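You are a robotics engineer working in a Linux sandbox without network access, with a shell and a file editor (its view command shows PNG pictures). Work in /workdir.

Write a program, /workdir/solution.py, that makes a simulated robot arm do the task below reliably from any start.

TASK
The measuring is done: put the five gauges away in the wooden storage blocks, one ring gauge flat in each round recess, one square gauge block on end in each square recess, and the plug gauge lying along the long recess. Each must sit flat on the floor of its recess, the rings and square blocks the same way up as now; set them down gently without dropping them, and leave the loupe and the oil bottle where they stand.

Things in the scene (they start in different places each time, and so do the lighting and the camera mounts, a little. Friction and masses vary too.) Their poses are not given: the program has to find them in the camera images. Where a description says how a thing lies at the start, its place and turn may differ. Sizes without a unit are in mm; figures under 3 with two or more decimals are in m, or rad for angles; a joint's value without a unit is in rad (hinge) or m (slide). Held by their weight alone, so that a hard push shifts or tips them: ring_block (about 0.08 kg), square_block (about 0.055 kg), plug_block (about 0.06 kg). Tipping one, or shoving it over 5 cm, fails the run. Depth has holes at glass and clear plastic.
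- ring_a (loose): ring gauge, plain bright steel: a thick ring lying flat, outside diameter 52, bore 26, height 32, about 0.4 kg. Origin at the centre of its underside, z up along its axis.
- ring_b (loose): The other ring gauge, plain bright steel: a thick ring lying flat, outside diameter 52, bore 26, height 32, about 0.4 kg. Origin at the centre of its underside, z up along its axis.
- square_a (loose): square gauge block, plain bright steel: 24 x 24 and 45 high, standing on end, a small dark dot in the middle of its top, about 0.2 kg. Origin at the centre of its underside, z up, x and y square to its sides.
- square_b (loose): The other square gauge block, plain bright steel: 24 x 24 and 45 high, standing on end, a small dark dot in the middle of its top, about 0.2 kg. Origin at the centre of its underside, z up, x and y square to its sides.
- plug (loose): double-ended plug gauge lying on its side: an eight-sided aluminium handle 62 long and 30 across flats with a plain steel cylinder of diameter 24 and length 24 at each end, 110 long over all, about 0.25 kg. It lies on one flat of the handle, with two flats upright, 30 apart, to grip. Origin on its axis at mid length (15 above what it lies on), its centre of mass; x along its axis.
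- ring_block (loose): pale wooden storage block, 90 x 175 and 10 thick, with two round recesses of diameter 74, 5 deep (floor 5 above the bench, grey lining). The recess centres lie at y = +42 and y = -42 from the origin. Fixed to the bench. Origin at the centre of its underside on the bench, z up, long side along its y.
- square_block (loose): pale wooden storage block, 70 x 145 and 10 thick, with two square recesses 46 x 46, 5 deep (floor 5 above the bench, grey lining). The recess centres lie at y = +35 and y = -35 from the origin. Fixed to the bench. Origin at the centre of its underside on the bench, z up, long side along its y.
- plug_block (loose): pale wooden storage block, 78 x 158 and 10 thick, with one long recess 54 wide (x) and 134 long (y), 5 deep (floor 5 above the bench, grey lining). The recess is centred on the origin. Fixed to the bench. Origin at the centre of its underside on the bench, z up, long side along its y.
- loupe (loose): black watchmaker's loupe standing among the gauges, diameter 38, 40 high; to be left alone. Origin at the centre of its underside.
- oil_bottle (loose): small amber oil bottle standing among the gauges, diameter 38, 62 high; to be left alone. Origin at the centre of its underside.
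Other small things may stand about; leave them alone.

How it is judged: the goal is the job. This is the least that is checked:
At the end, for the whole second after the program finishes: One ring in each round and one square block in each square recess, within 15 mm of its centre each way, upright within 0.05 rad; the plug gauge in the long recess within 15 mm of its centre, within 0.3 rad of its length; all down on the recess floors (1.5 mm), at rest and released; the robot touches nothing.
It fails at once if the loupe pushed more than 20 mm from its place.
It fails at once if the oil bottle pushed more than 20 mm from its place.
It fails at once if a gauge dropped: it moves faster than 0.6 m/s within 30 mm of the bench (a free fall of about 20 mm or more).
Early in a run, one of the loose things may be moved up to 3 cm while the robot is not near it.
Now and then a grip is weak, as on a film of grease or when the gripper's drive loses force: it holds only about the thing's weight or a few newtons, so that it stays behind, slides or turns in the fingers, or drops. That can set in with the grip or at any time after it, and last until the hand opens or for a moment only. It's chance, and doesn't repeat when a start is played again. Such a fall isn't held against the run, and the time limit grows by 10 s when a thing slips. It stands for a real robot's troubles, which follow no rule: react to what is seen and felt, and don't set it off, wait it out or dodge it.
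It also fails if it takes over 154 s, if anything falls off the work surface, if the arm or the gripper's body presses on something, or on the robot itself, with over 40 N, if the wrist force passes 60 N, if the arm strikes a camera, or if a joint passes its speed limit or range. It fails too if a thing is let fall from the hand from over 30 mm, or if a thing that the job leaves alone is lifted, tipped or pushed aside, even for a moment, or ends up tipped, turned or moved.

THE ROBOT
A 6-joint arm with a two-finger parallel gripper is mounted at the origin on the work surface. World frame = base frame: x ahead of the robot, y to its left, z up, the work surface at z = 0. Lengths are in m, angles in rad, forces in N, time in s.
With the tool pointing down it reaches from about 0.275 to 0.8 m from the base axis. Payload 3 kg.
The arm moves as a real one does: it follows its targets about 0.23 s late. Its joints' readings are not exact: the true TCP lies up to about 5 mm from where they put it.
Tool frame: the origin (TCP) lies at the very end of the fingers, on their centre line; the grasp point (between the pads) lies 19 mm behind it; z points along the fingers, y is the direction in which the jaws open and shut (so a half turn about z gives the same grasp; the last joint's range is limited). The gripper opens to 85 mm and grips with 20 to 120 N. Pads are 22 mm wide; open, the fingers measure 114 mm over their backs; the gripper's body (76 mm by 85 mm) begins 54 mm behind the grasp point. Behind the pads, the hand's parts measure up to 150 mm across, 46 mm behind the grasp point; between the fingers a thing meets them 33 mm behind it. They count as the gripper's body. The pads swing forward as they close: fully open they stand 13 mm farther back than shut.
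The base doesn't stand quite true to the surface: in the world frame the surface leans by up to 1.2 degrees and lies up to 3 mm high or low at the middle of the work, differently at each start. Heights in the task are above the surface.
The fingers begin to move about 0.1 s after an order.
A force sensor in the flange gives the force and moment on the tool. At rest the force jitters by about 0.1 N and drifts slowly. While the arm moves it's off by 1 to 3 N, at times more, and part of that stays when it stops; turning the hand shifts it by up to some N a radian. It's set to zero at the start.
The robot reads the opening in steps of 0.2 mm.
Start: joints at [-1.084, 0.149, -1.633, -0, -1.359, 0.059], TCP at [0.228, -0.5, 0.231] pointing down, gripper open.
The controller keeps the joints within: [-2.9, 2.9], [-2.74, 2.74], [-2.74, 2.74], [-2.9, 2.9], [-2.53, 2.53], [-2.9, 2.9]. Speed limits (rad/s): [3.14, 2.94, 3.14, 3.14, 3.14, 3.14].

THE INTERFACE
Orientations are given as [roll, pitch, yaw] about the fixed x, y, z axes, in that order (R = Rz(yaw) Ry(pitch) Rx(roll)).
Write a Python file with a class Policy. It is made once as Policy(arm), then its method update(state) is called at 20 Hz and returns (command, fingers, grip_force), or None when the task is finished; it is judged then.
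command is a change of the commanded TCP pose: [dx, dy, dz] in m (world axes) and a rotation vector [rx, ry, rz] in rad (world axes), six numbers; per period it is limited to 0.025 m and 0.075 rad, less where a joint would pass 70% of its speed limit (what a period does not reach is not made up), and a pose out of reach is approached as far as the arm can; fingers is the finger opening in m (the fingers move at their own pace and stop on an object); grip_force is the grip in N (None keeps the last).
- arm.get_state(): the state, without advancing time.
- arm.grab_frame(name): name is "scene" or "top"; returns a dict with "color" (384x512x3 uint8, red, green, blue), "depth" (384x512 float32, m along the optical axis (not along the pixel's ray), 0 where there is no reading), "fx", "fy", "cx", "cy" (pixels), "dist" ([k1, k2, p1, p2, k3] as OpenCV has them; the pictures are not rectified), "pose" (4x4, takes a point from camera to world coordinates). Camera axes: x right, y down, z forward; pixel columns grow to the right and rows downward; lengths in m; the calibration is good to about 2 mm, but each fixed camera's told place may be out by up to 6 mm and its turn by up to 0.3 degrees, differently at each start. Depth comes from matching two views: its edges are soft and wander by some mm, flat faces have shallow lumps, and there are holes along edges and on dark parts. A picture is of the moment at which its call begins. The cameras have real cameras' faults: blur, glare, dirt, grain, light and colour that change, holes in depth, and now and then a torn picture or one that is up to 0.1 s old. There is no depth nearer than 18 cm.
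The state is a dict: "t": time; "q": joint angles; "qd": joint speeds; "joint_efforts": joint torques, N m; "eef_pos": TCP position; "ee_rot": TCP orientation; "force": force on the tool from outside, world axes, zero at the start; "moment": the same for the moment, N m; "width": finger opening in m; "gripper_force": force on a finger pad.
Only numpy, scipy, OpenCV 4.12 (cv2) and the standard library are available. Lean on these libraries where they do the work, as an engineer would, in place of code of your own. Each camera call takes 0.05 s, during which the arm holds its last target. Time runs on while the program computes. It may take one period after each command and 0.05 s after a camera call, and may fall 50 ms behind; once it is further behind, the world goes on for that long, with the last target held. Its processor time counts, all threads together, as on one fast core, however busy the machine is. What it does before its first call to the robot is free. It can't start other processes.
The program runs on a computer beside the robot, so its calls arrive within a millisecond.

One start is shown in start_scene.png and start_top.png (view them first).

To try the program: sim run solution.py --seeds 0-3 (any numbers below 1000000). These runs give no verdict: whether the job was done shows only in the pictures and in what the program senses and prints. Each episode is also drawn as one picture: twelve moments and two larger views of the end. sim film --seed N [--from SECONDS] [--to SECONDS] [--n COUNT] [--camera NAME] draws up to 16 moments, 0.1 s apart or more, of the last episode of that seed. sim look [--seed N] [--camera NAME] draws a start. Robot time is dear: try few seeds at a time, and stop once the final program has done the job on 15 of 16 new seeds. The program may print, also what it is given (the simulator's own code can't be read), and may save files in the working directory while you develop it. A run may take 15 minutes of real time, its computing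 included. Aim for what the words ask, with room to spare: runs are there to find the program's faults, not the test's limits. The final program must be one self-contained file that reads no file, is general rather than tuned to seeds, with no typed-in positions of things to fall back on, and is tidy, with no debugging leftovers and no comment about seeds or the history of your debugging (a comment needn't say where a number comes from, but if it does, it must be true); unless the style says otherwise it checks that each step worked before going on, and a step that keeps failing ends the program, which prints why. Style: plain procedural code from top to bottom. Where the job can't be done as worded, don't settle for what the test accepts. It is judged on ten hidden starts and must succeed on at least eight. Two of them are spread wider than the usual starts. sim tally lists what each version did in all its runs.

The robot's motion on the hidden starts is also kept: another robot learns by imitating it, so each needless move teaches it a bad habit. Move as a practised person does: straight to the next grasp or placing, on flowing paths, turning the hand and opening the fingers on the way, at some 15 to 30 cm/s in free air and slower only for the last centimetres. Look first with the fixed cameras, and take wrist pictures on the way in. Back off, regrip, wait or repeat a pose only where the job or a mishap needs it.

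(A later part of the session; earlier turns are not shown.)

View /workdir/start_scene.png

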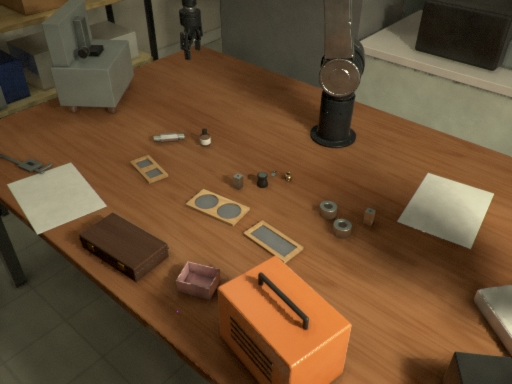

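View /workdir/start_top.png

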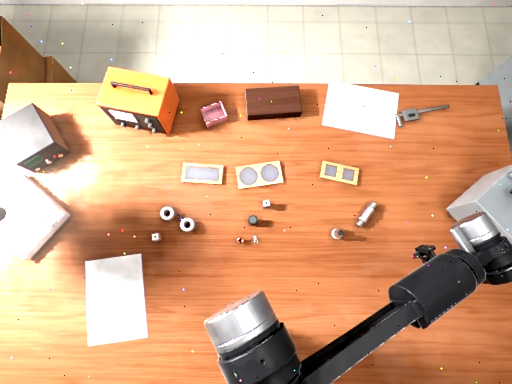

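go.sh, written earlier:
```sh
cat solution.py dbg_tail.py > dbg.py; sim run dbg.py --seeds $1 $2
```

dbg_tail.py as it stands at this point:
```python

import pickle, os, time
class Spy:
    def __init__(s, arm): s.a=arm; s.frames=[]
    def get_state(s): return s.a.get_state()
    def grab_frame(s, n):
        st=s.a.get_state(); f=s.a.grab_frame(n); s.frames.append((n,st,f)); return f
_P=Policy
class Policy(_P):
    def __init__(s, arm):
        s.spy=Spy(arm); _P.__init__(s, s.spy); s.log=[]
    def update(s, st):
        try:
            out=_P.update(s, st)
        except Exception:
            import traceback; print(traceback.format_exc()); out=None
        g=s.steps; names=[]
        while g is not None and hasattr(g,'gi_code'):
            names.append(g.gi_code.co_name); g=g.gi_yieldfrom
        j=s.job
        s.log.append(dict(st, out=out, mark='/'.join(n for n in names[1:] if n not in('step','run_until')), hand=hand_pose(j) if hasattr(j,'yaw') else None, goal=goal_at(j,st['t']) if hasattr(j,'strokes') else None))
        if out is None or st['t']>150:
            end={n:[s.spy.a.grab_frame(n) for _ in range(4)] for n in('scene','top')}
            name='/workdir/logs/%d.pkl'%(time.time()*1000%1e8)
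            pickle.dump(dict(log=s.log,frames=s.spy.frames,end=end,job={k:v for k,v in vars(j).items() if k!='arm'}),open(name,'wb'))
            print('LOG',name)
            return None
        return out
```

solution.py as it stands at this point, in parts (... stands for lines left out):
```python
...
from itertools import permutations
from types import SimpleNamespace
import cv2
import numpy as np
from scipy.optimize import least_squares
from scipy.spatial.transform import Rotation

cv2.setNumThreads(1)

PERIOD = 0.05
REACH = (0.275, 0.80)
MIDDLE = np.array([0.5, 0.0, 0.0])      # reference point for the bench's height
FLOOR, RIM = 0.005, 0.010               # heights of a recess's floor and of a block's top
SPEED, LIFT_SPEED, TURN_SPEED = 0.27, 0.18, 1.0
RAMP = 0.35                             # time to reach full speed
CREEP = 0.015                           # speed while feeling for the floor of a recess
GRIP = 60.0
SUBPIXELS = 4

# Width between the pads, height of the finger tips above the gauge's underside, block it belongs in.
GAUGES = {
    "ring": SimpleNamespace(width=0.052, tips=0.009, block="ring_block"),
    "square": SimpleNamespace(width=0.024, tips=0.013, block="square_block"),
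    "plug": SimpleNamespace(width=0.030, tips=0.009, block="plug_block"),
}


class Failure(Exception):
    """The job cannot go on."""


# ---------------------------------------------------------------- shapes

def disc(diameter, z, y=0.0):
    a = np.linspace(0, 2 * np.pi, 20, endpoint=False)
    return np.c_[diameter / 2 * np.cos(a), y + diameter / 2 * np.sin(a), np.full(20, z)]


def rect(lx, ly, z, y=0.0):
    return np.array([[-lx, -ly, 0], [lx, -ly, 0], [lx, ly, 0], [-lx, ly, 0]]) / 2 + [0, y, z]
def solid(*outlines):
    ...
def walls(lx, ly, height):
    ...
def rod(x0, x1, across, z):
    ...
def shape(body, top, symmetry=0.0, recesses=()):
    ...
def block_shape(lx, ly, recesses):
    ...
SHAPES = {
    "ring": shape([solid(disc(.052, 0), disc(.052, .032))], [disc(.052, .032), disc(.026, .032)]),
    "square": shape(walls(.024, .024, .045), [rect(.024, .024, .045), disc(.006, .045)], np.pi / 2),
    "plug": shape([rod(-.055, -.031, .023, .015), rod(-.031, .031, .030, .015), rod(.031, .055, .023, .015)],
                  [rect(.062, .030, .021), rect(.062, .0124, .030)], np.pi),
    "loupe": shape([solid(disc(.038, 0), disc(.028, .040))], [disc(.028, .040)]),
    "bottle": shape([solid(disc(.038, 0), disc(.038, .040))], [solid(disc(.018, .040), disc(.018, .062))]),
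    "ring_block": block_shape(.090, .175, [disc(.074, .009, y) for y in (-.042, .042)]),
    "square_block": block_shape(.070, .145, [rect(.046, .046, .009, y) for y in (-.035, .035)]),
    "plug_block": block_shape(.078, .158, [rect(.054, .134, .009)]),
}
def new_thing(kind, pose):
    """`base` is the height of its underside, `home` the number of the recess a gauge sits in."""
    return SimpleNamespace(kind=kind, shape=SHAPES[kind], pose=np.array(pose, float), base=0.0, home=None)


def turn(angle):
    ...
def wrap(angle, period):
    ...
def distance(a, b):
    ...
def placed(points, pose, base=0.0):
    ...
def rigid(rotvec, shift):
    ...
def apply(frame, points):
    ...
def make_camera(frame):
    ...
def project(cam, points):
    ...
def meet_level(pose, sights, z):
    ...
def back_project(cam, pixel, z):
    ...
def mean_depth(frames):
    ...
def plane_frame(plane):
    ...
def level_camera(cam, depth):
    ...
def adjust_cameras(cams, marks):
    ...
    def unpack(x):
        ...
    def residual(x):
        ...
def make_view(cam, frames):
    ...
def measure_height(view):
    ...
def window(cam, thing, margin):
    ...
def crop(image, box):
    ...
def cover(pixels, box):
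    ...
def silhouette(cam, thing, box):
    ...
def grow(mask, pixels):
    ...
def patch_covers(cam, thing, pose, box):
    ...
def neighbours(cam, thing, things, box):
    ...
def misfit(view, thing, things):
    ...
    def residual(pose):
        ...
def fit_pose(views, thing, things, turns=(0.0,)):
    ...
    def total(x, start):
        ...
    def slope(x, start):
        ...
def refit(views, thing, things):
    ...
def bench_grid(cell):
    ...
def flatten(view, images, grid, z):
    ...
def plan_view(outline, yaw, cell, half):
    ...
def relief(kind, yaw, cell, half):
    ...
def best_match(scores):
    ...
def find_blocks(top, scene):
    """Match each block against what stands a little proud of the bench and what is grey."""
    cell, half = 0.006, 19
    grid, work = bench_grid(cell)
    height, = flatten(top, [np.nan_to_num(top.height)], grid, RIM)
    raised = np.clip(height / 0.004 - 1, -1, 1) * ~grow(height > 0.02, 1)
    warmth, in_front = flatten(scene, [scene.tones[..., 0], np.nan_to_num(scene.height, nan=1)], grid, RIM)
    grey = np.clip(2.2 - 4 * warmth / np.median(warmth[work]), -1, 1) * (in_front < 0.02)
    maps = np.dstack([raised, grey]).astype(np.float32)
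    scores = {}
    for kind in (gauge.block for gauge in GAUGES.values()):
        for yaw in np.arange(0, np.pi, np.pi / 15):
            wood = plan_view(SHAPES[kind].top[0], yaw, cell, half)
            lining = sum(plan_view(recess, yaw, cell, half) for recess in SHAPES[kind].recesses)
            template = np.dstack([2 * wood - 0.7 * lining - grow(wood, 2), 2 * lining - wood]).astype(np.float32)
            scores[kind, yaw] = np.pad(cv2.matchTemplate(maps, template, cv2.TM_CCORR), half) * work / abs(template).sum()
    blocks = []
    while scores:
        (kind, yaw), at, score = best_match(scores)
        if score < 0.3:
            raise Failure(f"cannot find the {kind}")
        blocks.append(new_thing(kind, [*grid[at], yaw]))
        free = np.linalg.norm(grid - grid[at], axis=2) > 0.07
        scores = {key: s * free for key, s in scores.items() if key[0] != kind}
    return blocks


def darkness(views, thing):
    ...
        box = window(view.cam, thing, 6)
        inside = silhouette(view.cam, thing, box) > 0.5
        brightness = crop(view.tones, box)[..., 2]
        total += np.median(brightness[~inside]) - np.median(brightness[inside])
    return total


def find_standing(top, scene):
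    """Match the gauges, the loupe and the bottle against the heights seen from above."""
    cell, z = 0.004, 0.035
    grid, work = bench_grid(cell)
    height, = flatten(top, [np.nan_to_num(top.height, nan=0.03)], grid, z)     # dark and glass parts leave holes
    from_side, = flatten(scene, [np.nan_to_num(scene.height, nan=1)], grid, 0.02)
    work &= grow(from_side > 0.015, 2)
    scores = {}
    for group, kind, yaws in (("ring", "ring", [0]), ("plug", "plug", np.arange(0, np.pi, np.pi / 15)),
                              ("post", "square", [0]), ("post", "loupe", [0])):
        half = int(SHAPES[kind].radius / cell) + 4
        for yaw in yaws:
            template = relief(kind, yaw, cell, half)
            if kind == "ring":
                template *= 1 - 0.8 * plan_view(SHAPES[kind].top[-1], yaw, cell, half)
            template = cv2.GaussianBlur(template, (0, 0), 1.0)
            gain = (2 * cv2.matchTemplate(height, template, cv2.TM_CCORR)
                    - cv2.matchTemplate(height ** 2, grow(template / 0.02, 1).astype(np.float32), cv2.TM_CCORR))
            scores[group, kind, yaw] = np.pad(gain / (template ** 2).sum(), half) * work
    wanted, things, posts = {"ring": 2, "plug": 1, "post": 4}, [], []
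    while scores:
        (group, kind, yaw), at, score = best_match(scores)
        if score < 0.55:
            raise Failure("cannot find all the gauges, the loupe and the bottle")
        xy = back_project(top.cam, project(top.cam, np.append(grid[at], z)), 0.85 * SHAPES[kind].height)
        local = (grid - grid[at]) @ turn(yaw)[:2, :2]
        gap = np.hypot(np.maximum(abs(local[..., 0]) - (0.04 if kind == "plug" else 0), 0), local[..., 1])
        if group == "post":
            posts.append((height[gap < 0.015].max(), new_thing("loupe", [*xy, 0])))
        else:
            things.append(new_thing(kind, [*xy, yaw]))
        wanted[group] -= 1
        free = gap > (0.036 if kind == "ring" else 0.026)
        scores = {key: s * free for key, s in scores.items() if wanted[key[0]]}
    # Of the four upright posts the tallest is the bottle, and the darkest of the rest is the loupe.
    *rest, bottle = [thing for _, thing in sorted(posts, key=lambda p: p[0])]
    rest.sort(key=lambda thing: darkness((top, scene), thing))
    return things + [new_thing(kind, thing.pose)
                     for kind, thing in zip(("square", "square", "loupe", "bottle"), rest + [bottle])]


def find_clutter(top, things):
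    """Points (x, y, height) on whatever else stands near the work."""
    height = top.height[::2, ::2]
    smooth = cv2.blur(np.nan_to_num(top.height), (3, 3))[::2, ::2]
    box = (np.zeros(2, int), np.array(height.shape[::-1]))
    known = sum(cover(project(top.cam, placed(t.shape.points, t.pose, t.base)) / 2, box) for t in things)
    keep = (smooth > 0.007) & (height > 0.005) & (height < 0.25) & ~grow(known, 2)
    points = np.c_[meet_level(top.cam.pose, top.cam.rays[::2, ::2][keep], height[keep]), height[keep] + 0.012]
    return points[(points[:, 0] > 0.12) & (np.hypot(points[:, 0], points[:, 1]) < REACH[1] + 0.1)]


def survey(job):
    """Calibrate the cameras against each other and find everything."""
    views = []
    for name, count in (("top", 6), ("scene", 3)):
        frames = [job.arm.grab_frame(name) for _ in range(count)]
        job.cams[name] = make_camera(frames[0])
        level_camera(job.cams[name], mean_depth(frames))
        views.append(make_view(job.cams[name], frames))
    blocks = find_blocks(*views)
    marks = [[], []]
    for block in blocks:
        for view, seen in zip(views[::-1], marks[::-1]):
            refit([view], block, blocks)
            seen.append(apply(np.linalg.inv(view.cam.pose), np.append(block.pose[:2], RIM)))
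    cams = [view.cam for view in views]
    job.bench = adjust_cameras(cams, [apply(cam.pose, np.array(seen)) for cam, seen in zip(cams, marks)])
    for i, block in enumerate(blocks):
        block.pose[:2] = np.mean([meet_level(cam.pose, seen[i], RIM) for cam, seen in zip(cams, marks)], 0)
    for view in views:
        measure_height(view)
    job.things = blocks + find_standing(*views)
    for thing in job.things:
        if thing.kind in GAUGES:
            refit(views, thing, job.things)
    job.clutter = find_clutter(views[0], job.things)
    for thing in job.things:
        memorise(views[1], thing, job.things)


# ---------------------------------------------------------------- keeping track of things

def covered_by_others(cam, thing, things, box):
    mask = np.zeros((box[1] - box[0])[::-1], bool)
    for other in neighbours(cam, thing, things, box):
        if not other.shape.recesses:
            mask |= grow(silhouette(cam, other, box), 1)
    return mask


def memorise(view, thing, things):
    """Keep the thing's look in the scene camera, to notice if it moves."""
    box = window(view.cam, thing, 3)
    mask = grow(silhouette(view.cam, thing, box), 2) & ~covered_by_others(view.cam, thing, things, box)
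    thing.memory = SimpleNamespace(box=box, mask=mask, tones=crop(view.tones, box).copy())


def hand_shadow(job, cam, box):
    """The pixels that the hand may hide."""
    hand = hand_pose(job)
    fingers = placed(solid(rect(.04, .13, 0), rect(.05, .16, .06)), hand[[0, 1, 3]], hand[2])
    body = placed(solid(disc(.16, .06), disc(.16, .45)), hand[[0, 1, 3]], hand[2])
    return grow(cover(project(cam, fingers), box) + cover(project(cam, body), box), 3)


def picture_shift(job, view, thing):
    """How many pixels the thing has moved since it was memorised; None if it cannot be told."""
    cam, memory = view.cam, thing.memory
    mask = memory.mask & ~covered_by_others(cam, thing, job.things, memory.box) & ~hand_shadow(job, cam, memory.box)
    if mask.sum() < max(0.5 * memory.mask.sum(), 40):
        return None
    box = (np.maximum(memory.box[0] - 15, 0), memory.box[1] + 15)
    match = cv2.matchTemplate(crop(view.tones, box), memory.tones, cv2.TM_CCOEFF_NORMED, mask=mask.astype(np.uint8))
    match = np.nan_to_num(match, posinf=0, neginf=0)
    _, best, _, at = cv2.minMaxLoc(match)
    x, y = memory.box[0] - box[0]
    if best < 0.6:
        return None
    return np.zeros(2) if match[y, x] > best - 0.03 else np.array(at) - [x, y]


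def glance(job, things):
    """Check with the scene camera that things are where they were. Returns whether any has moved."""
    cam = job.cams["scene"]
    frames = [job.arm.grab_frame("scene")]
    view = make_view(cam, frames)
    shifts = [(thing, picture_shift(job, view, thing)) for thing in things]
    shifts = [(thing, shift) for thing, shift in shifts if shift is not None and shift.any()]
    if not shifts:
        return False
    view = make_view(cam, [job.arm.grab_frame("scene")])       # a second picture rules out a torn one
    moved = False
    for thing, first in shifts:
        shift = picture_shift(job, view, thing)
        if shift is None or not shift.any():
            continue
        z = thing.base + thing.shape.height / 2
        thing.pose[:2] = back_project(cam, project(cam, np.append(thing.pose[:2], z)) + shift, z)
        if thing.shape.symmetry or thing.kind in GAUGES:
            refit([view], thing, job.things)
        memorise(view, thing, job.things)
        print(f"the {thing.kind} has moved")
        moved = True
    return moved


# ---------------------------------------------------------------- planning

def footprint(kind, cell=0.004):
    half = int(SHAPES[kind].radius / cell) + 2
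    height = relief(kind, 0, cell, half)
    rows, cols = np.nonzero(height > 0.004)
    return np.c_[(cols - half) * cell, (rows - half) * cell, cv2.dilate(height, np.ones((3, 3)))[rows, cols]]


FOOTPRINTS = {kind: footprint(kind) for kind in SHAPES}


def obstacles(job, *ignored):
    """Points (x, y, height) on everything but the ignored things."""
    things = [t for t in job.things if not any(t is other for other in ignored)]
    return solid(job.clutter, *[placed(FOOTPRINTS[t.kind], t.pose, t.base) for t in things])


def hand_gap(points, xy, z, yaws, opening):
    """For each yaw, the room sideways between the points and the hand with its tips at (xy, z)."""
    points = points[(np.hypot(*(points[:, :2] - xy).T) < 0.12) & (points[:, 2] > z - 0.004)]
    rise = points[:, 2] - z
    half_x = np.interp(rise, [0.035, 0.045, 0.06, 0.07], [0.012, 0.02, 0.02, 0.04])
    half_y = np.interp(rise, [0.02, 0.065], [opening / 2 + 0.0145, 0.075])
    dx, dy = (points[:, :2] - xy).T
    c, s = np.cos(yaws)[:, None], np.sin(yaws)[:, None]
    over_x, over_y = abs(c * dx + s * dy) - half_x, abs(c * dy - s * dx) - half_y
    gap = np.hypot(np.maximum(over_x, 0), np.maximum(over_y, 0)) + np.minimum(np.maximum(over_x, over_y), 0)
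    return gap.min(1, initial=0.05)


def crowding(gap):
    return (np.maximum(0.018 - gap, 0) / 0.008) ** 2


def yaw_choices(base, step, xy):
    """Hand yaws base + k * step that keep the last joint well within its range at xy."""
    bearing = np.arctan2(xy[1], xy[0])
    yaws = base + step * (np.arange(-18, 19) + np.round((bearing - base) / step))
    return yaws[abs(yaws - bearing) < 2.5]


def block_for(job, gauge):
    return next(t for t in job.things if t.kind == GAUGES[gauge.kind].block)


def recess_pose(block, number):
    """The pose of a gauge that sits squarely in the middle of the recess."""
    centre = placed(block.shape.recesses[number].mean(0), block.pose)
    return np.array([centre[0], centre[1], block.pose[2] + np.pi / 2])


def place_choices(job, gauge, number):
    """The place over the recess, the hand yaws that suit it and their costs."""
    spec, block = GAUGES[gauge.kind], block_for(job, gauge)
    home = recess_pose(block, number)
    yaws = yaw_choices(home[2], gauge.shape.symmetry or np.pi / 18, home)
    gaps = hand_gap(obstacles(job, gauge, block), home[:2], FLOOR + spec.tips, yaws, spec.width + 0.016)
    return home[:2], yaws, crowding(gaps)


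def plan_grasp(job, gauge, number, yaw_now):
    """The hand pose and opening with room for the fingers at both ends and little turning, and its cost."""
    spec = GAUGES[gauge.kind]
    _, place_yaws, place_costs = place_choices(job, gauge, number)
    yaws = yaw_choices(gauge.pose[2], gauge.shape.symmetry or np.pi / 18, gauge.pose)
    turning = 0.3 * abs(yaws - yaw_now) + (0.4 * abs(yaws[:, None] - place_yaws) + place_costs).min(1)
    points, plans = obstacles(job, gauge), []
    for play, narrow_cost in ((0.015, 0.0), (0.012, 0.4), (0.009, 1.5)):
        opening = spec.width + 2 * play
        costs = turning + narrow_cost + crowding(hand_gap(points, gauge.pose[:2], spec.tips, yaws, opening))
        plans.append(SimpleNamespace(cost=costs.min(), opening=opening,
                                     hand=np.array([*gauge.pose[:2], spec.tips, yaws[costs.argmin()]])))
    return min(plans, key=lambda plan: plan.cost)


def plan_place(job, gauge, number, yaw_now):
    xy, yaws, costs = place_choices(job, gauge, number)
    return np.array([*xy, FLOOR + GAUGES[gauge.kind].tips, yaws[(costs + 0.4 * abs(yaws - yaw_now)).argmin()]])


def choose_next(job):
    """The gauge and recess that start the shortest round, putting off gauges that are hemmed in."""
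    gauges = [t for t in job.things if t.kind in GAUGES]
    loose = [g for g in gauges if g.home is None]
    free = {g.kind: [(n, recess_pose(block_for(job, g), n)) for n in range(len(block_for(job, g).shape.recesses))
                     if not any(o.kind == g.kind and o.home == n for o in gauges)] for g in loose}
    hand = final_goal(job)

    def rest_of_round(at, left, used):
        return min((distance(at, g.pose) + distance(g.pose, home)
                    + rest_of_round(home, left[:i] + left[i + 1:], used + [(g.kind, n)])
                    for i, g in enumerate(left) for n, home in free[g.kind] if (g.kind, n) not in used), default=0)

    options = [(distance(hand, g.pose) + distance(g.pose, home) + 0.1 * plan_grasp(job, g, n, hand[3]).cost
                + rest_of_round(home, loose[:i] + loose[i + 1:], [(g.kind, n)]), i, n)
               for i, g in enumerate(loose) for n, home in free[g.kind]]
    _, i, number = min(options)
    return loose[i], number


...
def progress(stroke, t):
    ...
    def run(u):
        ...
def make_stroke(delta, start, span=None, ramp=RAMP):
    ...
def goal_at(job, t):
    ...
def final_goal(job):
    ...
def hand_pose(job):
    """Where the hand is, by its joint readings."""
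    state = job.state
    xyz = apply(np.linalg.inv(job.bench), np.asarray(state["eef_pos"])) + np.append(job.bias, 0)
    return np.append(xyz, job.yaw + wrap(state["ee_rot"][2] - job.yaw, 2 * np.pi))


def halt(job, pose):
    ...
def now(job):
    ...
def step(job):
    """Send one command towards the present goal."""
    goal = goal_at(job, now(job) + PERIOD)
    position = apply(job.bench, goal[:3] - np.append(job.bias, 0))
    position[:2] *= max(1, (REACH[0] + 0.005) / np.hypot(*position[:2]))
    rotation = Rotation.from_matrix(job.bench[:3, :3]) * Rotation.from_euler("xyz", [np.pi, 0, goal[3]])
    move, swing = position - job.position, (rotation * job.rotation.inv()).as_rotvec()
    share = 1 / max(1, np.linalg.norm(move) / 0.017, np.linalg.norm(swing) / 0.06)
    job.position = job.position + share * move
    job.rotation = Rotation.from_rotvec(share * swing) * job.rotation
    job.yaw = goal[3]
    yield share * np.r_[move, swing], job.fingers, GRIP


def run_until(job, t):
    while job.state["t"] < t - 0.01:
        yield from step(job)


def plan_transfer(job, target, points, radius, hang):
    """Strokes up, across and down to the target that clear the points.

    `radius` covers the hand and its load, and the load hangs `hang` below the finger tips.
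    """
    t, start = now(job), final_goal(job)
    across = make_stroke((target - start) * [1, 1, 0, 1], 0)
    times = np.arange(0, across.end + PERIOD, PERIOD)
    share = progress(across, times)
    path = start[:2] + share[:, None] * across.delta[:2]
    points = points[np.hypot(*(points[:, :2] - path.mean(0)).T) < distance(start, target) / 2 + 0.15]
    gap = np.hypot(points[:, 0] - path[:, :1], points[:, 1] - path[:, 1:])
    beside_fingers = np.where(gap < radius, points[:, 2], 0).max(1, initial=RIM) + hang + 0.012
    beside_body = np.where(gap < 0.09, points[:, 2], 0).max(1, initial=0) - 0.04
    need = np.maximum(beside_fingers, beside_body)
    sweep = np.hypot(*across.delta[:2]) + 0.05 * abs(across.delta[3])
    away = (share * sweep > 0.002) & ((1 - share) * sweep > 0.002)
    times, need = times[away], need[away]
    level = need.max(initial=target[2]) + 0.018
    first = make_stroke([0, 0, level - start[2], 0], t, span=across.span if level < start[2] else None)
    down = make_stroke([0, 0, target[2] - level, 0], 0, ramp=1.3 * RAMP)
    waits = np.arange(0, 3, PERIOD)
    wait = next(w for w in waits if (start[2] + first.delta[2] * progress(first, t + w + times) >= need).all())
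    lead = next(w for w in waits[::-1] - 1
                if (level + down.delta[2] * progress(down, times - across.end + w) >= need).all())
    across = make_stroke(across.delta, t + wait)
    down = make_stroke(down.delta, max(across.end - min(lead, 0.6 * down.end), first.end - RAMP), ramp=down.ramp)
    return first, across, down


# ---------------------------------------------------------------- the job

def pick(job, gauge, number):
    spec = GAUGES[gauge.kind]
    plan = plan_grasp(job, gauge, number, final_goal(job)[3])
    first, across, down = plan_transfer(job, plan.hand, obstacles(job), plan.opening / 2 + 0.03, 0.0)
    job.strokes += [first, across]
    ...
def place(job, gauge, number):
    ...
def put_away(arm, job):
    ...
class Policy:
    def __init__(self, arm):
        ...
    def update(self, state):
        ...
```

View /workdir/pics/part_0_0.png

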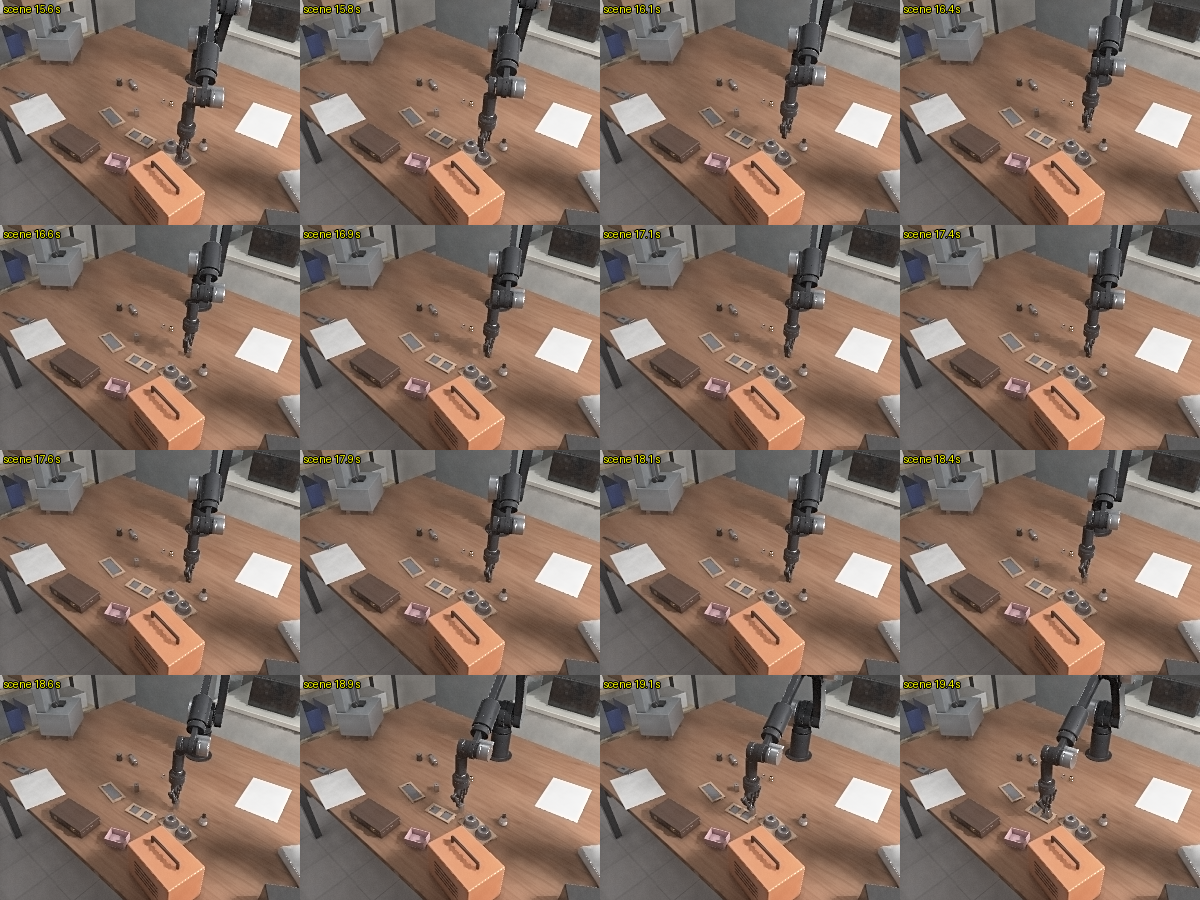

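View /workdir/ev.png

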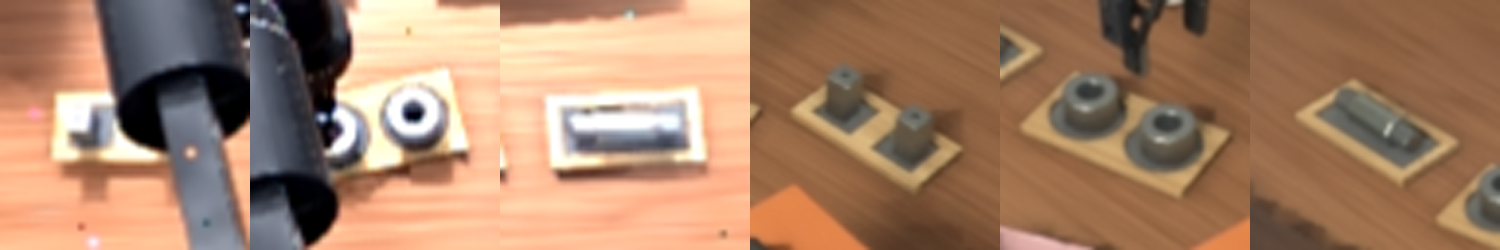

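```bash
cd /workdir; python3 - <<'E'
s=open('solution.py').read()
def sub(a,b,new):
    global s
    i=s.index(a); j=s.index(b,i) if b else len(s)
    s=s[:i]+new+s[j:]
s=s.replace('GRIP = 60.0','''GRIP = 22.0                             # ample for the weights, and a gauge slides before it presses hard
CLOSE_STEP = 0.004                      # closing per period while feeling for the gauge
RELEASE_PLAY = 0.008                    # how far each finger backs off from a gauge it lets go
TRIES = 4''')
s=s.replace('''class Failure(Exception):
    """The job cannot go on."""
''','''class Failure(Exception):
    """The job cannot go on."""


class Mishap(Exception):
    """A step went wrong; the gauge must be found again."""
''')
s=s.replace("base=0.0, home=None)","base=0.0, home=None,\n                           memory=None, tries=0)")
s=s.replace("spec.width + 0.016)\n    return home","spec.width + 2 * RELEASE_PLAY)\n    return home")
sub('def find_standing','def find_clutter','''def match_reliefs(height, cell, kind, yaws):
    """For each yaw, a map of how well the heights match the thing: 1 is a perfect match."""
    half, maps = int(SHAPES[kind].radius / cell) + 4, {}
    for yaw in yaws:
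        template = relief(kind, yaw, cell, half)
        if kind == "ring":
            template *= 1 - 0.8 * plan_view(SHAPES[kind].top[-1], yaw, cell, half)
        template = cv2.GaussianBlur(template, (0, 0), 1.0)
        gain = (2 * cv2.matchTemplate(height, template, cv2.TM_CCORR)
                - cv2.matchTemplate(height ** 2, grow(template / 0.02, 1).astype(np.float32), cv2.TM_CCORR))
        maps[kind, yaw] = np.pad(gain / (template ** 2).sum(), half)
    return maps


def height_map(top, scene):
    """Heights seen from above on a grid, and the places where the scene camera also sees something stand."""
    grid, work = bench_grid(CELL)
    height, = flatten(top, [np.nan_to_num(top.height, nan=0.03)], grid, MAP_LEVEL)     # dark parts and glass leave holes
    from_side, = flatten(scene, [np.nan_to_num(scene.height, nan=1)], grid, 0.02)
    return grid, height, work & grow(from_side > 0.013, 2)


def thing_on_map(top, kind, xy, yaw):
    pixel = project(top.cam, np.append(xy, MAP_LEVEL))
    return new_thing(kind, [*back_project(top.cam, pixel, 0.85 * SHAPES[kind].height), yaw])


def find_standing(top, scene):
    """Find the gauges, the loupe and the bottle by their heights."""
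    grid, height, work = height_map(top, scene)
    groups = {"ring": "ring", "plug": "plug", "square": "post", "loupe": "post"}
    wanted, things, posts, scores = {"ring": 2, "plug": 1, "post": 4}, [], [], {}
    for kind in groups:
        scores.update(match_reliefs(height, CELL, kind, HALF_TURN if kind == "plug" else [0]))
    free = work
    while any(wanted.values()):
        scores = {key: s * free for key, s in scores.items() if wanted[groups[key[0]]]}
        (kind, yaw), at, score = best_match(scores)
        if score < 0.55:
            raise Failure("cannot find all the gauges, the loupe and the bottle")
        local = (grid - grid[at]) @ turn(yaw)[:2, :2]
        gap = np.hypot(np.maximum(abs(local[..., 0]) - (0.04 if kind == "plug" else 0), 0), local[..., 1])
        if groups[kind] == "post":
            posts.append((height[gap < 0.015].max(), thing_on_map(top, "loupe", grid[at], 0)))
        else:
            things.append(thing_on_map(top, kind, grid[at], yaw))
        wanted[groups[kind]] -= 1
        free = gap > (0.036 if kind == "ring" else 0.026)
    # Of the four upright posts the tallest is the bottle, and the darkest of the rest is the loupe.
    *rest, bottle = [thing for _, thing in sorted(posts, key=lambda p: p[0])]
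    rest.sort(key=lambda thing: darkness((top, scene), thing))
    return things + [new_thing(kind, thing.pose)
                     for kind, thing in zip(("square", "square", "loupe", "bottle"), rest + [bottle])]


''')
s=s.replace("SUBPIXELS = 4\n","""SUBPIXELS = 4
CELL, MAP_LEVEL = 0.004, 0.035          # cell size of the height map, and the level at which it is true to scale
HALF_TURN = np.arange(0, np.pi, np.pi / 15)
""").replace("for yaw in np.arange(0, np.pi, np.pi / 15):","for yaw in HALF_TURN:")
s=s.replace("def find_clutter(top, things):","def find_clutter(top, things, hand):")
s=s.replace("(height < 0.25) & ~grow(known, 2)","~grow(height > 0.25, 2) & ~grow(known, 2)")
s=s.replace("    return points[(points[:, 0] > 0.12) & (np.hypot(points[:, 0], points[:, 1]) < REACH[1] + 0.1)]",
"""    on_hand = (distance(points.T, hand) < 0.1) & (points[:, 2] > hand[2] / 2)
    return points[(points[:, 0] > 0.12) & (distance(points.T, (0, 0)) < REACH[1] + 0.1) & ~on_hand]""")
s=s.replace("find_clutter(views[0], job.things)",'find_clutter(views[0], job.things, job.state["eef_pos"])')
sub('def covered_by_others','# ---------------------------------------------------------------- planning','''def covered_by_others(cam, thing, things, box):
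    mask = np.zeros((box[1] - box[0])[::-1], bool)
    for other in neighbours(cam, thing, things, box):
        if not other.shape.recesses:
            mask |= grow(silhouette(cam, other, box), 1)
    return mask


def memorise(view, thing, things):
    """Keep the thing's look in the scene camera, to notice if it moves."""
    box = window(view.cam, thing, 3)
    mask = grow(silhouette(view.cam, thing, box), 2)
    if not thing.shape.recesses:
        mask &= ~covered_by_others(view.cam, thing, things, box) | (silhouette(view.cam, thing, box) > 0.5)
    thing.memory = SimpleNamespace(box=box, mask=mask, tones=crop(view.tones, box).copy())


HAND_OUTLINES = solid(rect(.04, .12, 0), rect(.05, .15, .06)), solid(rect(.09, .15, .06), rect(.16, .16, .45))


def hand_shadow(cam, hand, box):
    """The pixels that the hand and its load may hide."""
    return grow(sum(cover(project(cam, placed(p, hand[[0, 1, 3]], hand[2])), box) for p in HAND_OUTLINES), 2)


def in_sight(cam, hand, thing):
    box = window(cam, thing, 3)
    outline = silhouette(cam, thing, box) > 0.5
    return hand_shadow(cam, hand, box)[outline].mean() < (0.4 if thing.shape.recesses else 0.1)


def picture_shift(job, view, thing, hand):
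    """How many pixels the thing has moved since it was memorised; None if it is not to be seen."""
    cam, memory = view.cam, thing.memory
    mask = memory.mask & ~hand_shadow(cam, hand, memory.box)
    if thing.shape.recesses:
        mask &= ~covered_by_others(cam, thing, job.things, memory.box)
    if mask.sum() < 0.3 * memory.mask.sum():
        return None
    for reach, good in ((1, 0.9), (15, 0.6)):
        box = (np.maximum(memory.box[0] - reach, 0), memory.box[1] + reach)
        match = cv2.matchTemplate(crop(view.tones, box), memory.tones, cv2.TM_CCOEFF_NORMED, mask=mask.astype(np.uint8))
        _, best, _, at = cv2.minMaxLoc(np.nan_to_num(match, posinf=0, neginf=0))
        x, y = memory.box[0] - box[0]
        if match[y, x] > max(best - 0.03, good):
            return np.zeros(2)
    return np.array(at) - [x, y] if best > good else None


def glance(job, things):
    """Check with the scene camera that things are where they were, and follow those that have moved."""
    cam, hand = job.cams["scene"], hand_pose(job)
    suspects = [t for t in things if t.memory and in_sight(cam, hand, t)]
    for _ in range(2):                                         # the second picture rules out a torn one
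        if not suspects:
            return False
        view = make_view(cam, [job.arm.grab_frame("scene")])
        shifts = [(thing, picture_shift(job, view, thing, hand)) for thing in suspects]
        shifts = [(thing, shift) for thing, shift in shifts if shift is not None and shift.any()]
        suspects = [thing for thing, _ in shifts]
    for thing, shift in shifts:
        print(f"the {thing.kind} has moved", shift, job.state["t"])
        z = thing.base + thing.shape.height / 2
        thing.pose[:2] = back_project(cam, project(cam, np.append(thing.pose[:2], z)) + shift, z)
        if thing.shape.recesses or thing.kind in GAUGES:
            refit([view], thing, job.things)
        memorise(view, thing, job.things)
    return bool(shifts)


def settle_gauge(job, gauge):
    """Work out from a gauge's pose what it rests on, and whether that is the floor of its recess."""
    gauge.base, gauge.home = 0.0, None
    sole = placed(FOOTPRINTS[gauge.kind], gauge.pose)
    for block in (t for t in job.things if t.shape.recesses):
        local = ((sole - [*block.pose[:2], 0]) @ turn(block.pose[2]))[:, :2]

        def depth_in(outline):
            return np.array([cv2.pointPolygonTest(outline[:, :2].astype(np.float32), tuple(p), True) for p in local])
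        if distance(block.pose, gauge.pose) > 0.15 or (depth_in(block.shape.top[0]) < 0.002).all():
            continue
        gauge.base = RIM * (depth_in(block.shape.top[0]) > 0).mean()
        for number, recess in enumerate(block.shape.recesses):
            if depth_in(recess).min() > 0.001:
                gauge.base = FLOOR
                gauge.home = number if block is block_for(job, gauge) else None


def find_again(job, gauge):
    """Find a gauge near its last known place with both cameras."""
    top, scene = views = [make_view(job.cams[name], [job.arm.grab_frame(name) for _ in range(count)])
                          for name, count in (("top", 6), ("scene", 3))]
    grid, height, work = height_map(top, scene)
    for other in (t for t in job.things if t is not gauge):
        pixels = project(top.cam, placed(other.shape.points, other.pose, other.base))
        box = (np.zeros(2, int), np.array(top.height.shape[::-1]))
        outline, = flatten(top, [cover(pixels, box)], grid, MAP_LEVEL)
        height = height - 0.007 * outline if other.shape.recesses else height * ~grow(outline, 1)
    work &= np.linalg.norm(grid - gauge.pose[:2], axis=2) < 0.25
    scores = match_reliefs(height, CELL, gauge.kind, HALF_TURN if gauge.kind == "plug" else [0])
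    (kind, yaw), at, score = best_match({key: s * work for key, s in scores.items()})
    print("find again", kind, score, grid[at], height[at])
    if score < 0.55:
        raise Failure(f"cannot find the {gauge.kind} gauge again")
    gauge.pose = thing_on_map(top, kind, grid[at], yaw).pose
    for _ in range(2):
        settle_gauge(job, gauge)
        refit(views, gauge, job.things)
    settle_gauge(job, gauge)
    memorise(scene, gauge, job.things)


# ---------------------------------------------------------------- the hand's offset from the cameras
# The hand really is a few mm from where the cameras and joint readings put it. That error is
# modelled as a shift, a turn and a stretch, and each grasp measures it along the jaws.

def offset_terms(xy):
    x, y = xy[:2] - MIDDLE[:2]
    return np.array([[1, 0, -y, x], [0, 1, x, y]])


def offset_at(job, xy):
    return offset_terms(xy) @ job.offset


def learn_offset(job, xy, direction, measured):
    row = direction @ offset_terms(xy)
    gain = job.doubt @ row / (row @ job.doubt @ row + 0.0018 ** 2)
    job.offset = job.offset + gain * (measured - row @ job.offset)
    job.doubt = job.doubt - np.outer(gain, row @ job.doubt)


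''')
s=s.replace("hand=np.array([*gauge.pose[:2], spec.tips, yaws[costs.argmin()]])))","hand=np.array([*xy, z, yaws[costs.argmin()]])))")
s=s.replace("    points, plans = obstacles(job, gauge), []\n","    points, plans = obstacles(job, gauge), []\n    xy, z = gauge.pose[:2] - offset_at(job, gauge.pose), gauge.base + spec.tips\n")
s=s.replace("hand_gap(points, gauge.pose[:2], spec.tips, yaws, opening)","hand_gap(points, gauge.pose[:2], z, yaws, opening)")
sub('def plan_place','def choose_next','''def plan_place(job, gauge, number, hold, yaw_now):
    """The hand pose that seats the gauge; `hold` is where the gauge's origin lies in the hand."""
    xy, yaws, costs = place_choices(job, gauge, number)
    yaw = yaws[(costs + 0.4 * abs(yaws - yaw_now)).argmin()]
    return np.append(np.append(xy - offset_at(job, xy), FLOOR) - turn(yaw) @ hold, yaw)


''')
s=s.replace(' + np.append(job.bias, 0)','').replace('goal[:3] - np.append(job.bias, 0)','goal[:3]')
sub('def run_until','def plan_transfer','''def run_until(job, t, watch=None):
    """Follow the strokes until time t, or until `watch` returns true."""
    while job.state["t"] < t - 0.01:
        if watch and watch():
            return True
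        yield from step(job)
    return False


def push_up(job):
    """The rise in upward force on the hand over the last moments, which leaves out the sensor's drift."""
    return job.lifts[-1] - np.median(job.lifts[-12:-2] or job.lifts)


''')
s=s.replace("+ hang + 0.012","+ hang + 0.016").replace("initial=target[2]) + 0.018","initial=target[2]) + 0.016")
s=s.replace("ramp=1.3 * RAMP","ramp=1.5 * RAMP")
sub('# ---------------------------------------------------------------- the job',None,'''def travel(job, plan, subject, points, radius, hang, watch):
    """Set the hand on its way to the pose that `plan` gives, looking at `subject` on the way in.

    Returns the downward stroke, which is under way or about to begin.
    """
    first, across, down = plan_transfer(job, plan(), points, radius, hang)
    job.strokes += [first, across]
    job.finger_time = across.start + RAMP
    moments = np.arange(down.start - 0.1, now(job) + RAMP, -0.15)
    moment = next((t for t in moments if in_sight(job.cams["scene"], goal_at(job, t - LAG), subject)), None)
    if moment is not None:
        yield from run_until(job, moment, watch)
        if glance(job, [t for t in job.things if distance(t.pose, subject.pose) < 0.13]):
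            fix = make_stroke((plan() - final_goal(job)) * [1, 1, 0, 1], now(job))
            job.strokes.append(fix)
            down = make_stroke(down.delta, max(down.start, fix.end - 0.15), ramp=down.ramp)
    job.strokes.append(down)
    return down


# ---------------------------------------------------------------- the job

def set_fingers(job, opening):
    job.fingers, job.finger_time = opening, 0.0


def reach_for(job, gauge, number):
    """Bring the open fingers down on both sides of the gauge."""
    def plan():
        grasp = plan_grasp(job, gauge, number, final_goal(job)[3])
        job.fingers = grasp.opening
        return grasp.hand

    def bumped():
        if push_up(job) > 7:
            raise Mishap("the fingers bumped into something")

    radius = GAUGES[gauge.kind].width / 2 + 0.045
    down = yield from travel(job, plan, gauge, obstacles(job), radius, 0.0, bumped)
    yield from run_until(job, down.end + 0.1, bumped)


def grip(job, gauge):
    """Close on the gauge and return where its origin lies in the hand.

    The finger that touches first tells how far off centre the hand stood.
    """
    width = GAUGES[gauge.kind].width
    along, jaws = turn(final_goal(job)[3]).T[:2]
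    deadline = now(job) + 1.5
    twists, widths = [], []
    while job.state["gripper_force"] < 0.5 * GRIP or abs(job.state["width"] - widths[-1]) > 0.0005:
        if job.state["t"] > deadline or job.state["width"] < width - 0.006:
            raise Mishap("the fingers did not get a firm hold")
        twists.append(job.state["moment"] @ along)
        widths.append(job.state["width"])
        set_fingers(job, job.fingers - CLOSE_STEP if job.fingers > width - CLOSE_STEP else 0.0)
        yield from step(job)
    set_fingers(job, 0.0)
    if abs(job.state["width"] - width) > 0.004:
        raise Mishap("the gauge is not square in the fingers")
    twists = np.array(twists) - np.median(twists[:5])
    first = next((i for i in range(4, len(widths)) if abs(twists[i]) > 0.06 and widths[i] > width + 0.001), None)
    aside = 0.0 if first is None else -np.sign(twists[first]) * ((widths[first] + widths[first - 1]) / 2 - width) / 2
    hand = hand_pose(job)
    print(gauge.kind, "t %.1f" % job.state["t"], "aside %.1f" % (aside * 1000), "w %.1f" % (job.state["width"] * 1000), (offset_at(job, hand) * 1000).round(1), jaws.round(2), twists.round(2))
    learn_offset(job, hand, jaws[:2], jaws[:2] @ (gauge.pose[:2] - hand[:2]) - aside)
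    ahead = along[:2] @ (gauge.pose[:2] - hand[:2] - offset_at(job, hand))
    return np.array([ahead, 0, gauge.base - hand[2]])


def carry_home(job, gauge, number, hold):
    """Carry the gauge to its recess and lower it until it touches. Returns how far above the floor that was."""
    width, hover = job.state["width"], 0.010
    lifted = now(job) + 0.7

    def plan():
        return plan_place(job, gauge, number, hold, final_goal(job)[3]) + [0, 0, hover, 0]

    def check_hold():
        if job.state["width"] < width - 0.004:
            raise Mishap("the gauge slipped out of the fingers")
        gauge.pose[:2] = hand_pose(job)[:2]

    def touched():
        check_hold()
        return job.state["t"] > lifted and push_up(job) > 4

    gauge.memory = None
    down = yield from travel(job, plan, block_for(job, gauge), obstacles(job, gauge),
                             gauge.shape.radius + 0.025, -hold[2], check_hold)
    floor = final_goal(job)[2] - hover
    creep = make_stroke([0, 0, -hover - 0.006, 0], down.end - 0.3, span=(hover + 0.006) / CREEP, ramp=0.15)
    job.strokes.append(creep)
    yield from run_until(job, down.start, check_hold)
    if not (yield from run_until(job, creep.end + 0.4, touched)):
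        raise Mishap("the gauge did not touch the floor of its recess")
    hand = hand_pose(job)
    print("   touch %.1f" % ((hand[2] - floor) * 1000), ((hand - final_goal(job))[:2] * 1000).round(1), "t %.1f" % job.state["t"])
    halt(job, hand)
    gauge.pose = np.append(recess_pose(block_for(job, gauge), number)[:2], hand[3])
    return hand[2] - floor


def release(job, gauge):
    set_fingers(job, job.state["width"] + 2 * RELEASE_PLAY)
    yield from step(job)
    glance(job, job.things)
    if not (yield from run_until(job, now(job) + 1.0, lambda: job.state["width"] > job.fingers - 1.6 * RELEASE_PLAY)):
        raise Failure("the fingers do not open")


def stand_clear(job, gauge):
    """Swing the hand aside so that both cameras see the gauge's surroundings."""
    hand = hand_pose(job)
    halt(job, hand)
    bearing = np.arctan2(gauge.pose[1], gauge.pose[0])
    bearing += 0.65 if bearing < -0.45 else -0.65
    target = np.array([0.42 * np.cos(bearing), 0.42 * np.sin(bearing), 0.16, bearing + np.clip(hand[3] - bearing, -2, 2)])
    job.strokes += plan_transfer(job, target, obstacles(job), 0.07, 0.0)[:2]
    yield from run_until(job, max(s.end for s in job.strokes) + 0.1)


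def put_away(job, gauge, number):
    yield from reach_for(job, gauge, number)
    hold = yield from grip(job, gauge)
    above_floor = yield from carry_home(job, gauge, number, hold)
    yield from release(job, gauge)
    if above_floor > 0.0035:
        raise Mishap("the gauge touched down too high")
    gauge.base, gauge.home = FLOOR, number


def do_job(job):
    survey(job)
    job.state = state = job.arm.get_state()
    job.position, job.rotation = np.array(state["eef_pos"]), Rotation.from_euler("xyz", state["ee_rot"])
    job.yaw = state["ee_rot"][2]
    halt(job, hand_pose(job))
    while any(t.kind in GAUGES and t.home is None for t in job.things):
        gauge, number = choose_next(job)
        gauge.tries += 1
        try:
            yield from put_away(job, gauge, number)
        except Mishap as mishap:
            print(f"{gauge.kind} gauge: {mishap}", job.state["t"])
            set_fingers(job, GAUGES[gauge.kind].width + 0.024)
            yield from stand_clear(job, gauge)
            find_again(job, gauge)
            if gauge.home is None and gauge.tries >= TRIES:
                raise Failure(f"the {gauge.kind} gauge is not in its recess after {TRIES} tries")
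    job.strokes.append(make_stroke([0, 0, 0.1, 0], now(job)))
    yield from run_until(job, job.strokes[-1].end + 0.2)


class Policy:
    def __init__(self, arm):
        self.job = SimpleNamespace(arm=arm, cams={}, lifts=[], fingers=0.085, opening=0.085, finger_time=0.0,
                                   offset=np.zeros(4), doubt=np.diag([0.004, 0.004, 0.004, 0.004]) ** 2)
        self.steps = do_job(self.job)

    def update(self, state):
        self.job.state = state
        self.job.lifts.append(state["force"][2])
        try:
            return next(self.steps, None)
        except Failure as failure:
            print("stopped:", failure)
            return None
''')
s=s.replace("    yield share * np.r_[move, swing], job.fingers, GRIP",'''    if job.state["t"] >= job.finger_time:
        job.opening = job.fingers
    yield share * np.r_[move, swing], job.opening, GRIP''')
s=s.replace("PERIOD = 0.05\n","PERIOD, LAG = 0.05, 0.23\n")
open('solution.py','w').write(s)
d=open('dbg_tail.py').read()
d=d.replace("        if out is None or","""        if np.linalg.norm(st['force'])>32:
            pickle.dump(dict(log=s.log),open('/workdir/logs/hard%d.pkl'%(time.time()//20%1e4),'wb'))
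        if out is None or""")
open('dbg_tail.py','w').write(d)
E
sh go.sh 0-3
```

```text
seed 0: ran (32.32 s, 0.42 s of it while the program computed)
  peaks (forces smoothed over 0.04 s; joint_speed as a share of its limit): {'wrist_N': 20.6, 'joint_speed': 0.31}
  printed:
    ring t 3.0 aside 0.0 w 50.2 [0. 0.] [0.94 0.34 0.  ] [ 0.   -0.01  0.   -0.    0.01 -0.01 -0.01 -0.01 -0.02 -0.03  0.41]
       touch -1.6 [1.1 0.4] t 7.5
    the ring has moved [2 4] 7.525
    ring t 10.4 aside -2.1 w 51.7 [-0.2 -0. ] [0.94 0.34 0.  ] [-0.01  0.    0.01 -0.02  0.    0.01  0.02 -0.   -0.    0.1  -0.66]
       touch 1.2 [ 1.1 -0.3] t 13.1
    square t 15.7 aside 0.0 w 23.7 [0.8 0.3] [0.94 0.34 0.  ] [-0.01 -0.    0.    0.    0.   -0.01 -0.01 -0.01  0.   -0.02  0.02]
       touch 1.0 [ 0.7 -0.1] t 18.1
    plug t 21.8 aside 0.0 w 29.5 [0.  0.3] [ 0.91 -0.41  0.  ] [-0.01 -0.    0.    0.01  0.   -0.02  0.02  0.02 -0.   -0.02  0.26]
       touch 2.8 [ 0.5 -0.9] t 24.6
    square t 27.0 aside 0.0 w 23.7 [0.  0.7] [ 0.83 -0.55  0.  ] [ 0.    0.01  0.   -0.01 -0.01  0.    0.02  0.01  0.05 -0.   -0.02]
       touch 0.1 [0.8 0.3] t 29.4
    LOG /workdir/logs/20430332.pkl
seed 1: ran (31.88 s, 0.43 s of it while the program computed)
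  peaks (forces smoothed over 0.04 s; joint_speed as a share of its limit): {'wrist_N': 23.23, 'joint_speed': 0.37}
  printed:
    plug t 3.6 aside -8.2 w 29.5 [0. 0.] [ 0.85 -0.53  0.  ] [-0.01  0.    0.   -0.    0.   -0.01  0.19 -0.02 -0.05 -0.04  0.3 ]
       touch -1.2 [ 1.4 -0.5] t 6.6
    the ring has moved [-4 -4] 6.6333
    square t 9.3 aside 0.0 w 24.0 [ 4.3 -2.9] [0.84 0.55 0.  ] [ 0.01 -0.    0.   -0.    0.    0.01  0.01  0.01  0.01 -0.01  0.24]
       touch -1.4 [ 0.4 -0.1] t 12.8
    ring t 15.2 aside 4.2 w 51.9 [ 3.3 -2.4] [1. 0. 0.] [-0.01 -0.    0.    0.    0.    0.01  0.01 -0.   -0.08 -0.1   0.06]
       touch 1.5 [ 0.9 -0.1] t 18.0
    square t 20.7 aside 0.0 w 23.7 [ 1.6 -1.9] [ 0.7  -0.71  0.  ] [ 0.    0.01 -0.    0.03 -0.    0.01 -0.   -0.   -0.01  0.01 -0.33]
       touch -0.3 [1.3 0.5] t 23.4
    ring t 26.0 aside 0.0 w 51.7 [-0.5 -1.3] [1. 0. 0.] [-0.01 -0.    0.    0.    0.01  0.    0.01  0.02  0.01  0.   -0.28]
       touch 1.4 [1.  0.1] t 28.9
    LOG /workdir/logs/20425349.pkl
seed 2: ran (34.69 s, 0.49 s of it while the program computed)
  peaks (forces smoothed over 0.04 s; joint_speed as a share of its limit): {'wrist_N': 25.91, 'joint_speed': 0.26}
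  printed:
    ring t 3.4 aside -4.2 w 51.9 [0. 0.] [0.64 0.77 0.  ] [-0.01 -0.02  0.    0.    0.01 -0.   -0.01 -0.02  0.09  0.06  0.38]
       touch 0.5 [ 0.6 -0.3] t 5.3
    the square_block has moved [4 6] 5.3833
    ring t 8.3 aside 0.0 w 50.2 [2.1 2.6] [0.77 0.64 0.  ] [-0.01 -0.    0.    0.    0.01 -0.01 -0.   -0.01 -0.01 -0.01 -0.69]
       touch 0.4 [ 1.  -0.9] t 10.7
    square t 13.9 aside 0.0 w 23.7 [2.  2.4] [0.26 0.97 0.  ] [-0.    0.   -0.    0.    0.01 -0.01 -0.    0.01  0.01  0.01  0.18]
       touch 0.5 [ 0.6 -0.2] t 16.1
    square t 19.1 aside 0.0 w 23.7 [2.  2.2] [0.42 0.91 0.  ] [ 0.    0.01 -0.    0.01 -0.01 -0.01 -0.   -0.01 -0.   -0.01  0.13]
       touch 6.5 [ 0.5 -0.1] t 21.8
    square gauge: the gauge touched down too high 21.9333
    find again square 0.9301047 [0.664 0.002] 0.03828808
    plug t 29.4 aside 0.0 w 29.5 [2.  2.1] [-0.94  0.35  0.  ] [ 0.   -0.01 -0.01  0.01  0.01  0.01  0.01  0.01  0.    0.01  0.12]
       touch 0.6 [ 0.8 -0.5] t 31.7
    LOG /workdir/logs/20432756.pkl
seed 3: stopped at 8.77 s: the force at the wrist passed 60 N (8.77 s, 0.4 s of it while the program computed)
  peaks (forces smoothed over 0.04 s; joint_speed as a share of its limit): {'wrist_N': 64.9, 'joint_speed': 0.47}
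  printed:
    plug t 3.8 aside -2.1 w 29.5 [0. 0.] [0.61 0.79 0.  ] [ 0.    0.    0.   -0.   -0.02  0.   -0.01 -0.01  0.    0.22  0.03]
       touch 0.3 [ 2.1 -0.6] t 6.5
    ring gauge: the fingers bumped into something 8.75
seed 0 drawn, picture: /workdir/pics/film_16_0.png
seed 1 drawn, picture: /workdir/pics/film_16_1.png
seed 2 drawn, picture: /workdir/pics/film_16_2.png
seed 3 drawn, picture: /workdir/pics/film_16_3.png
4 run
```

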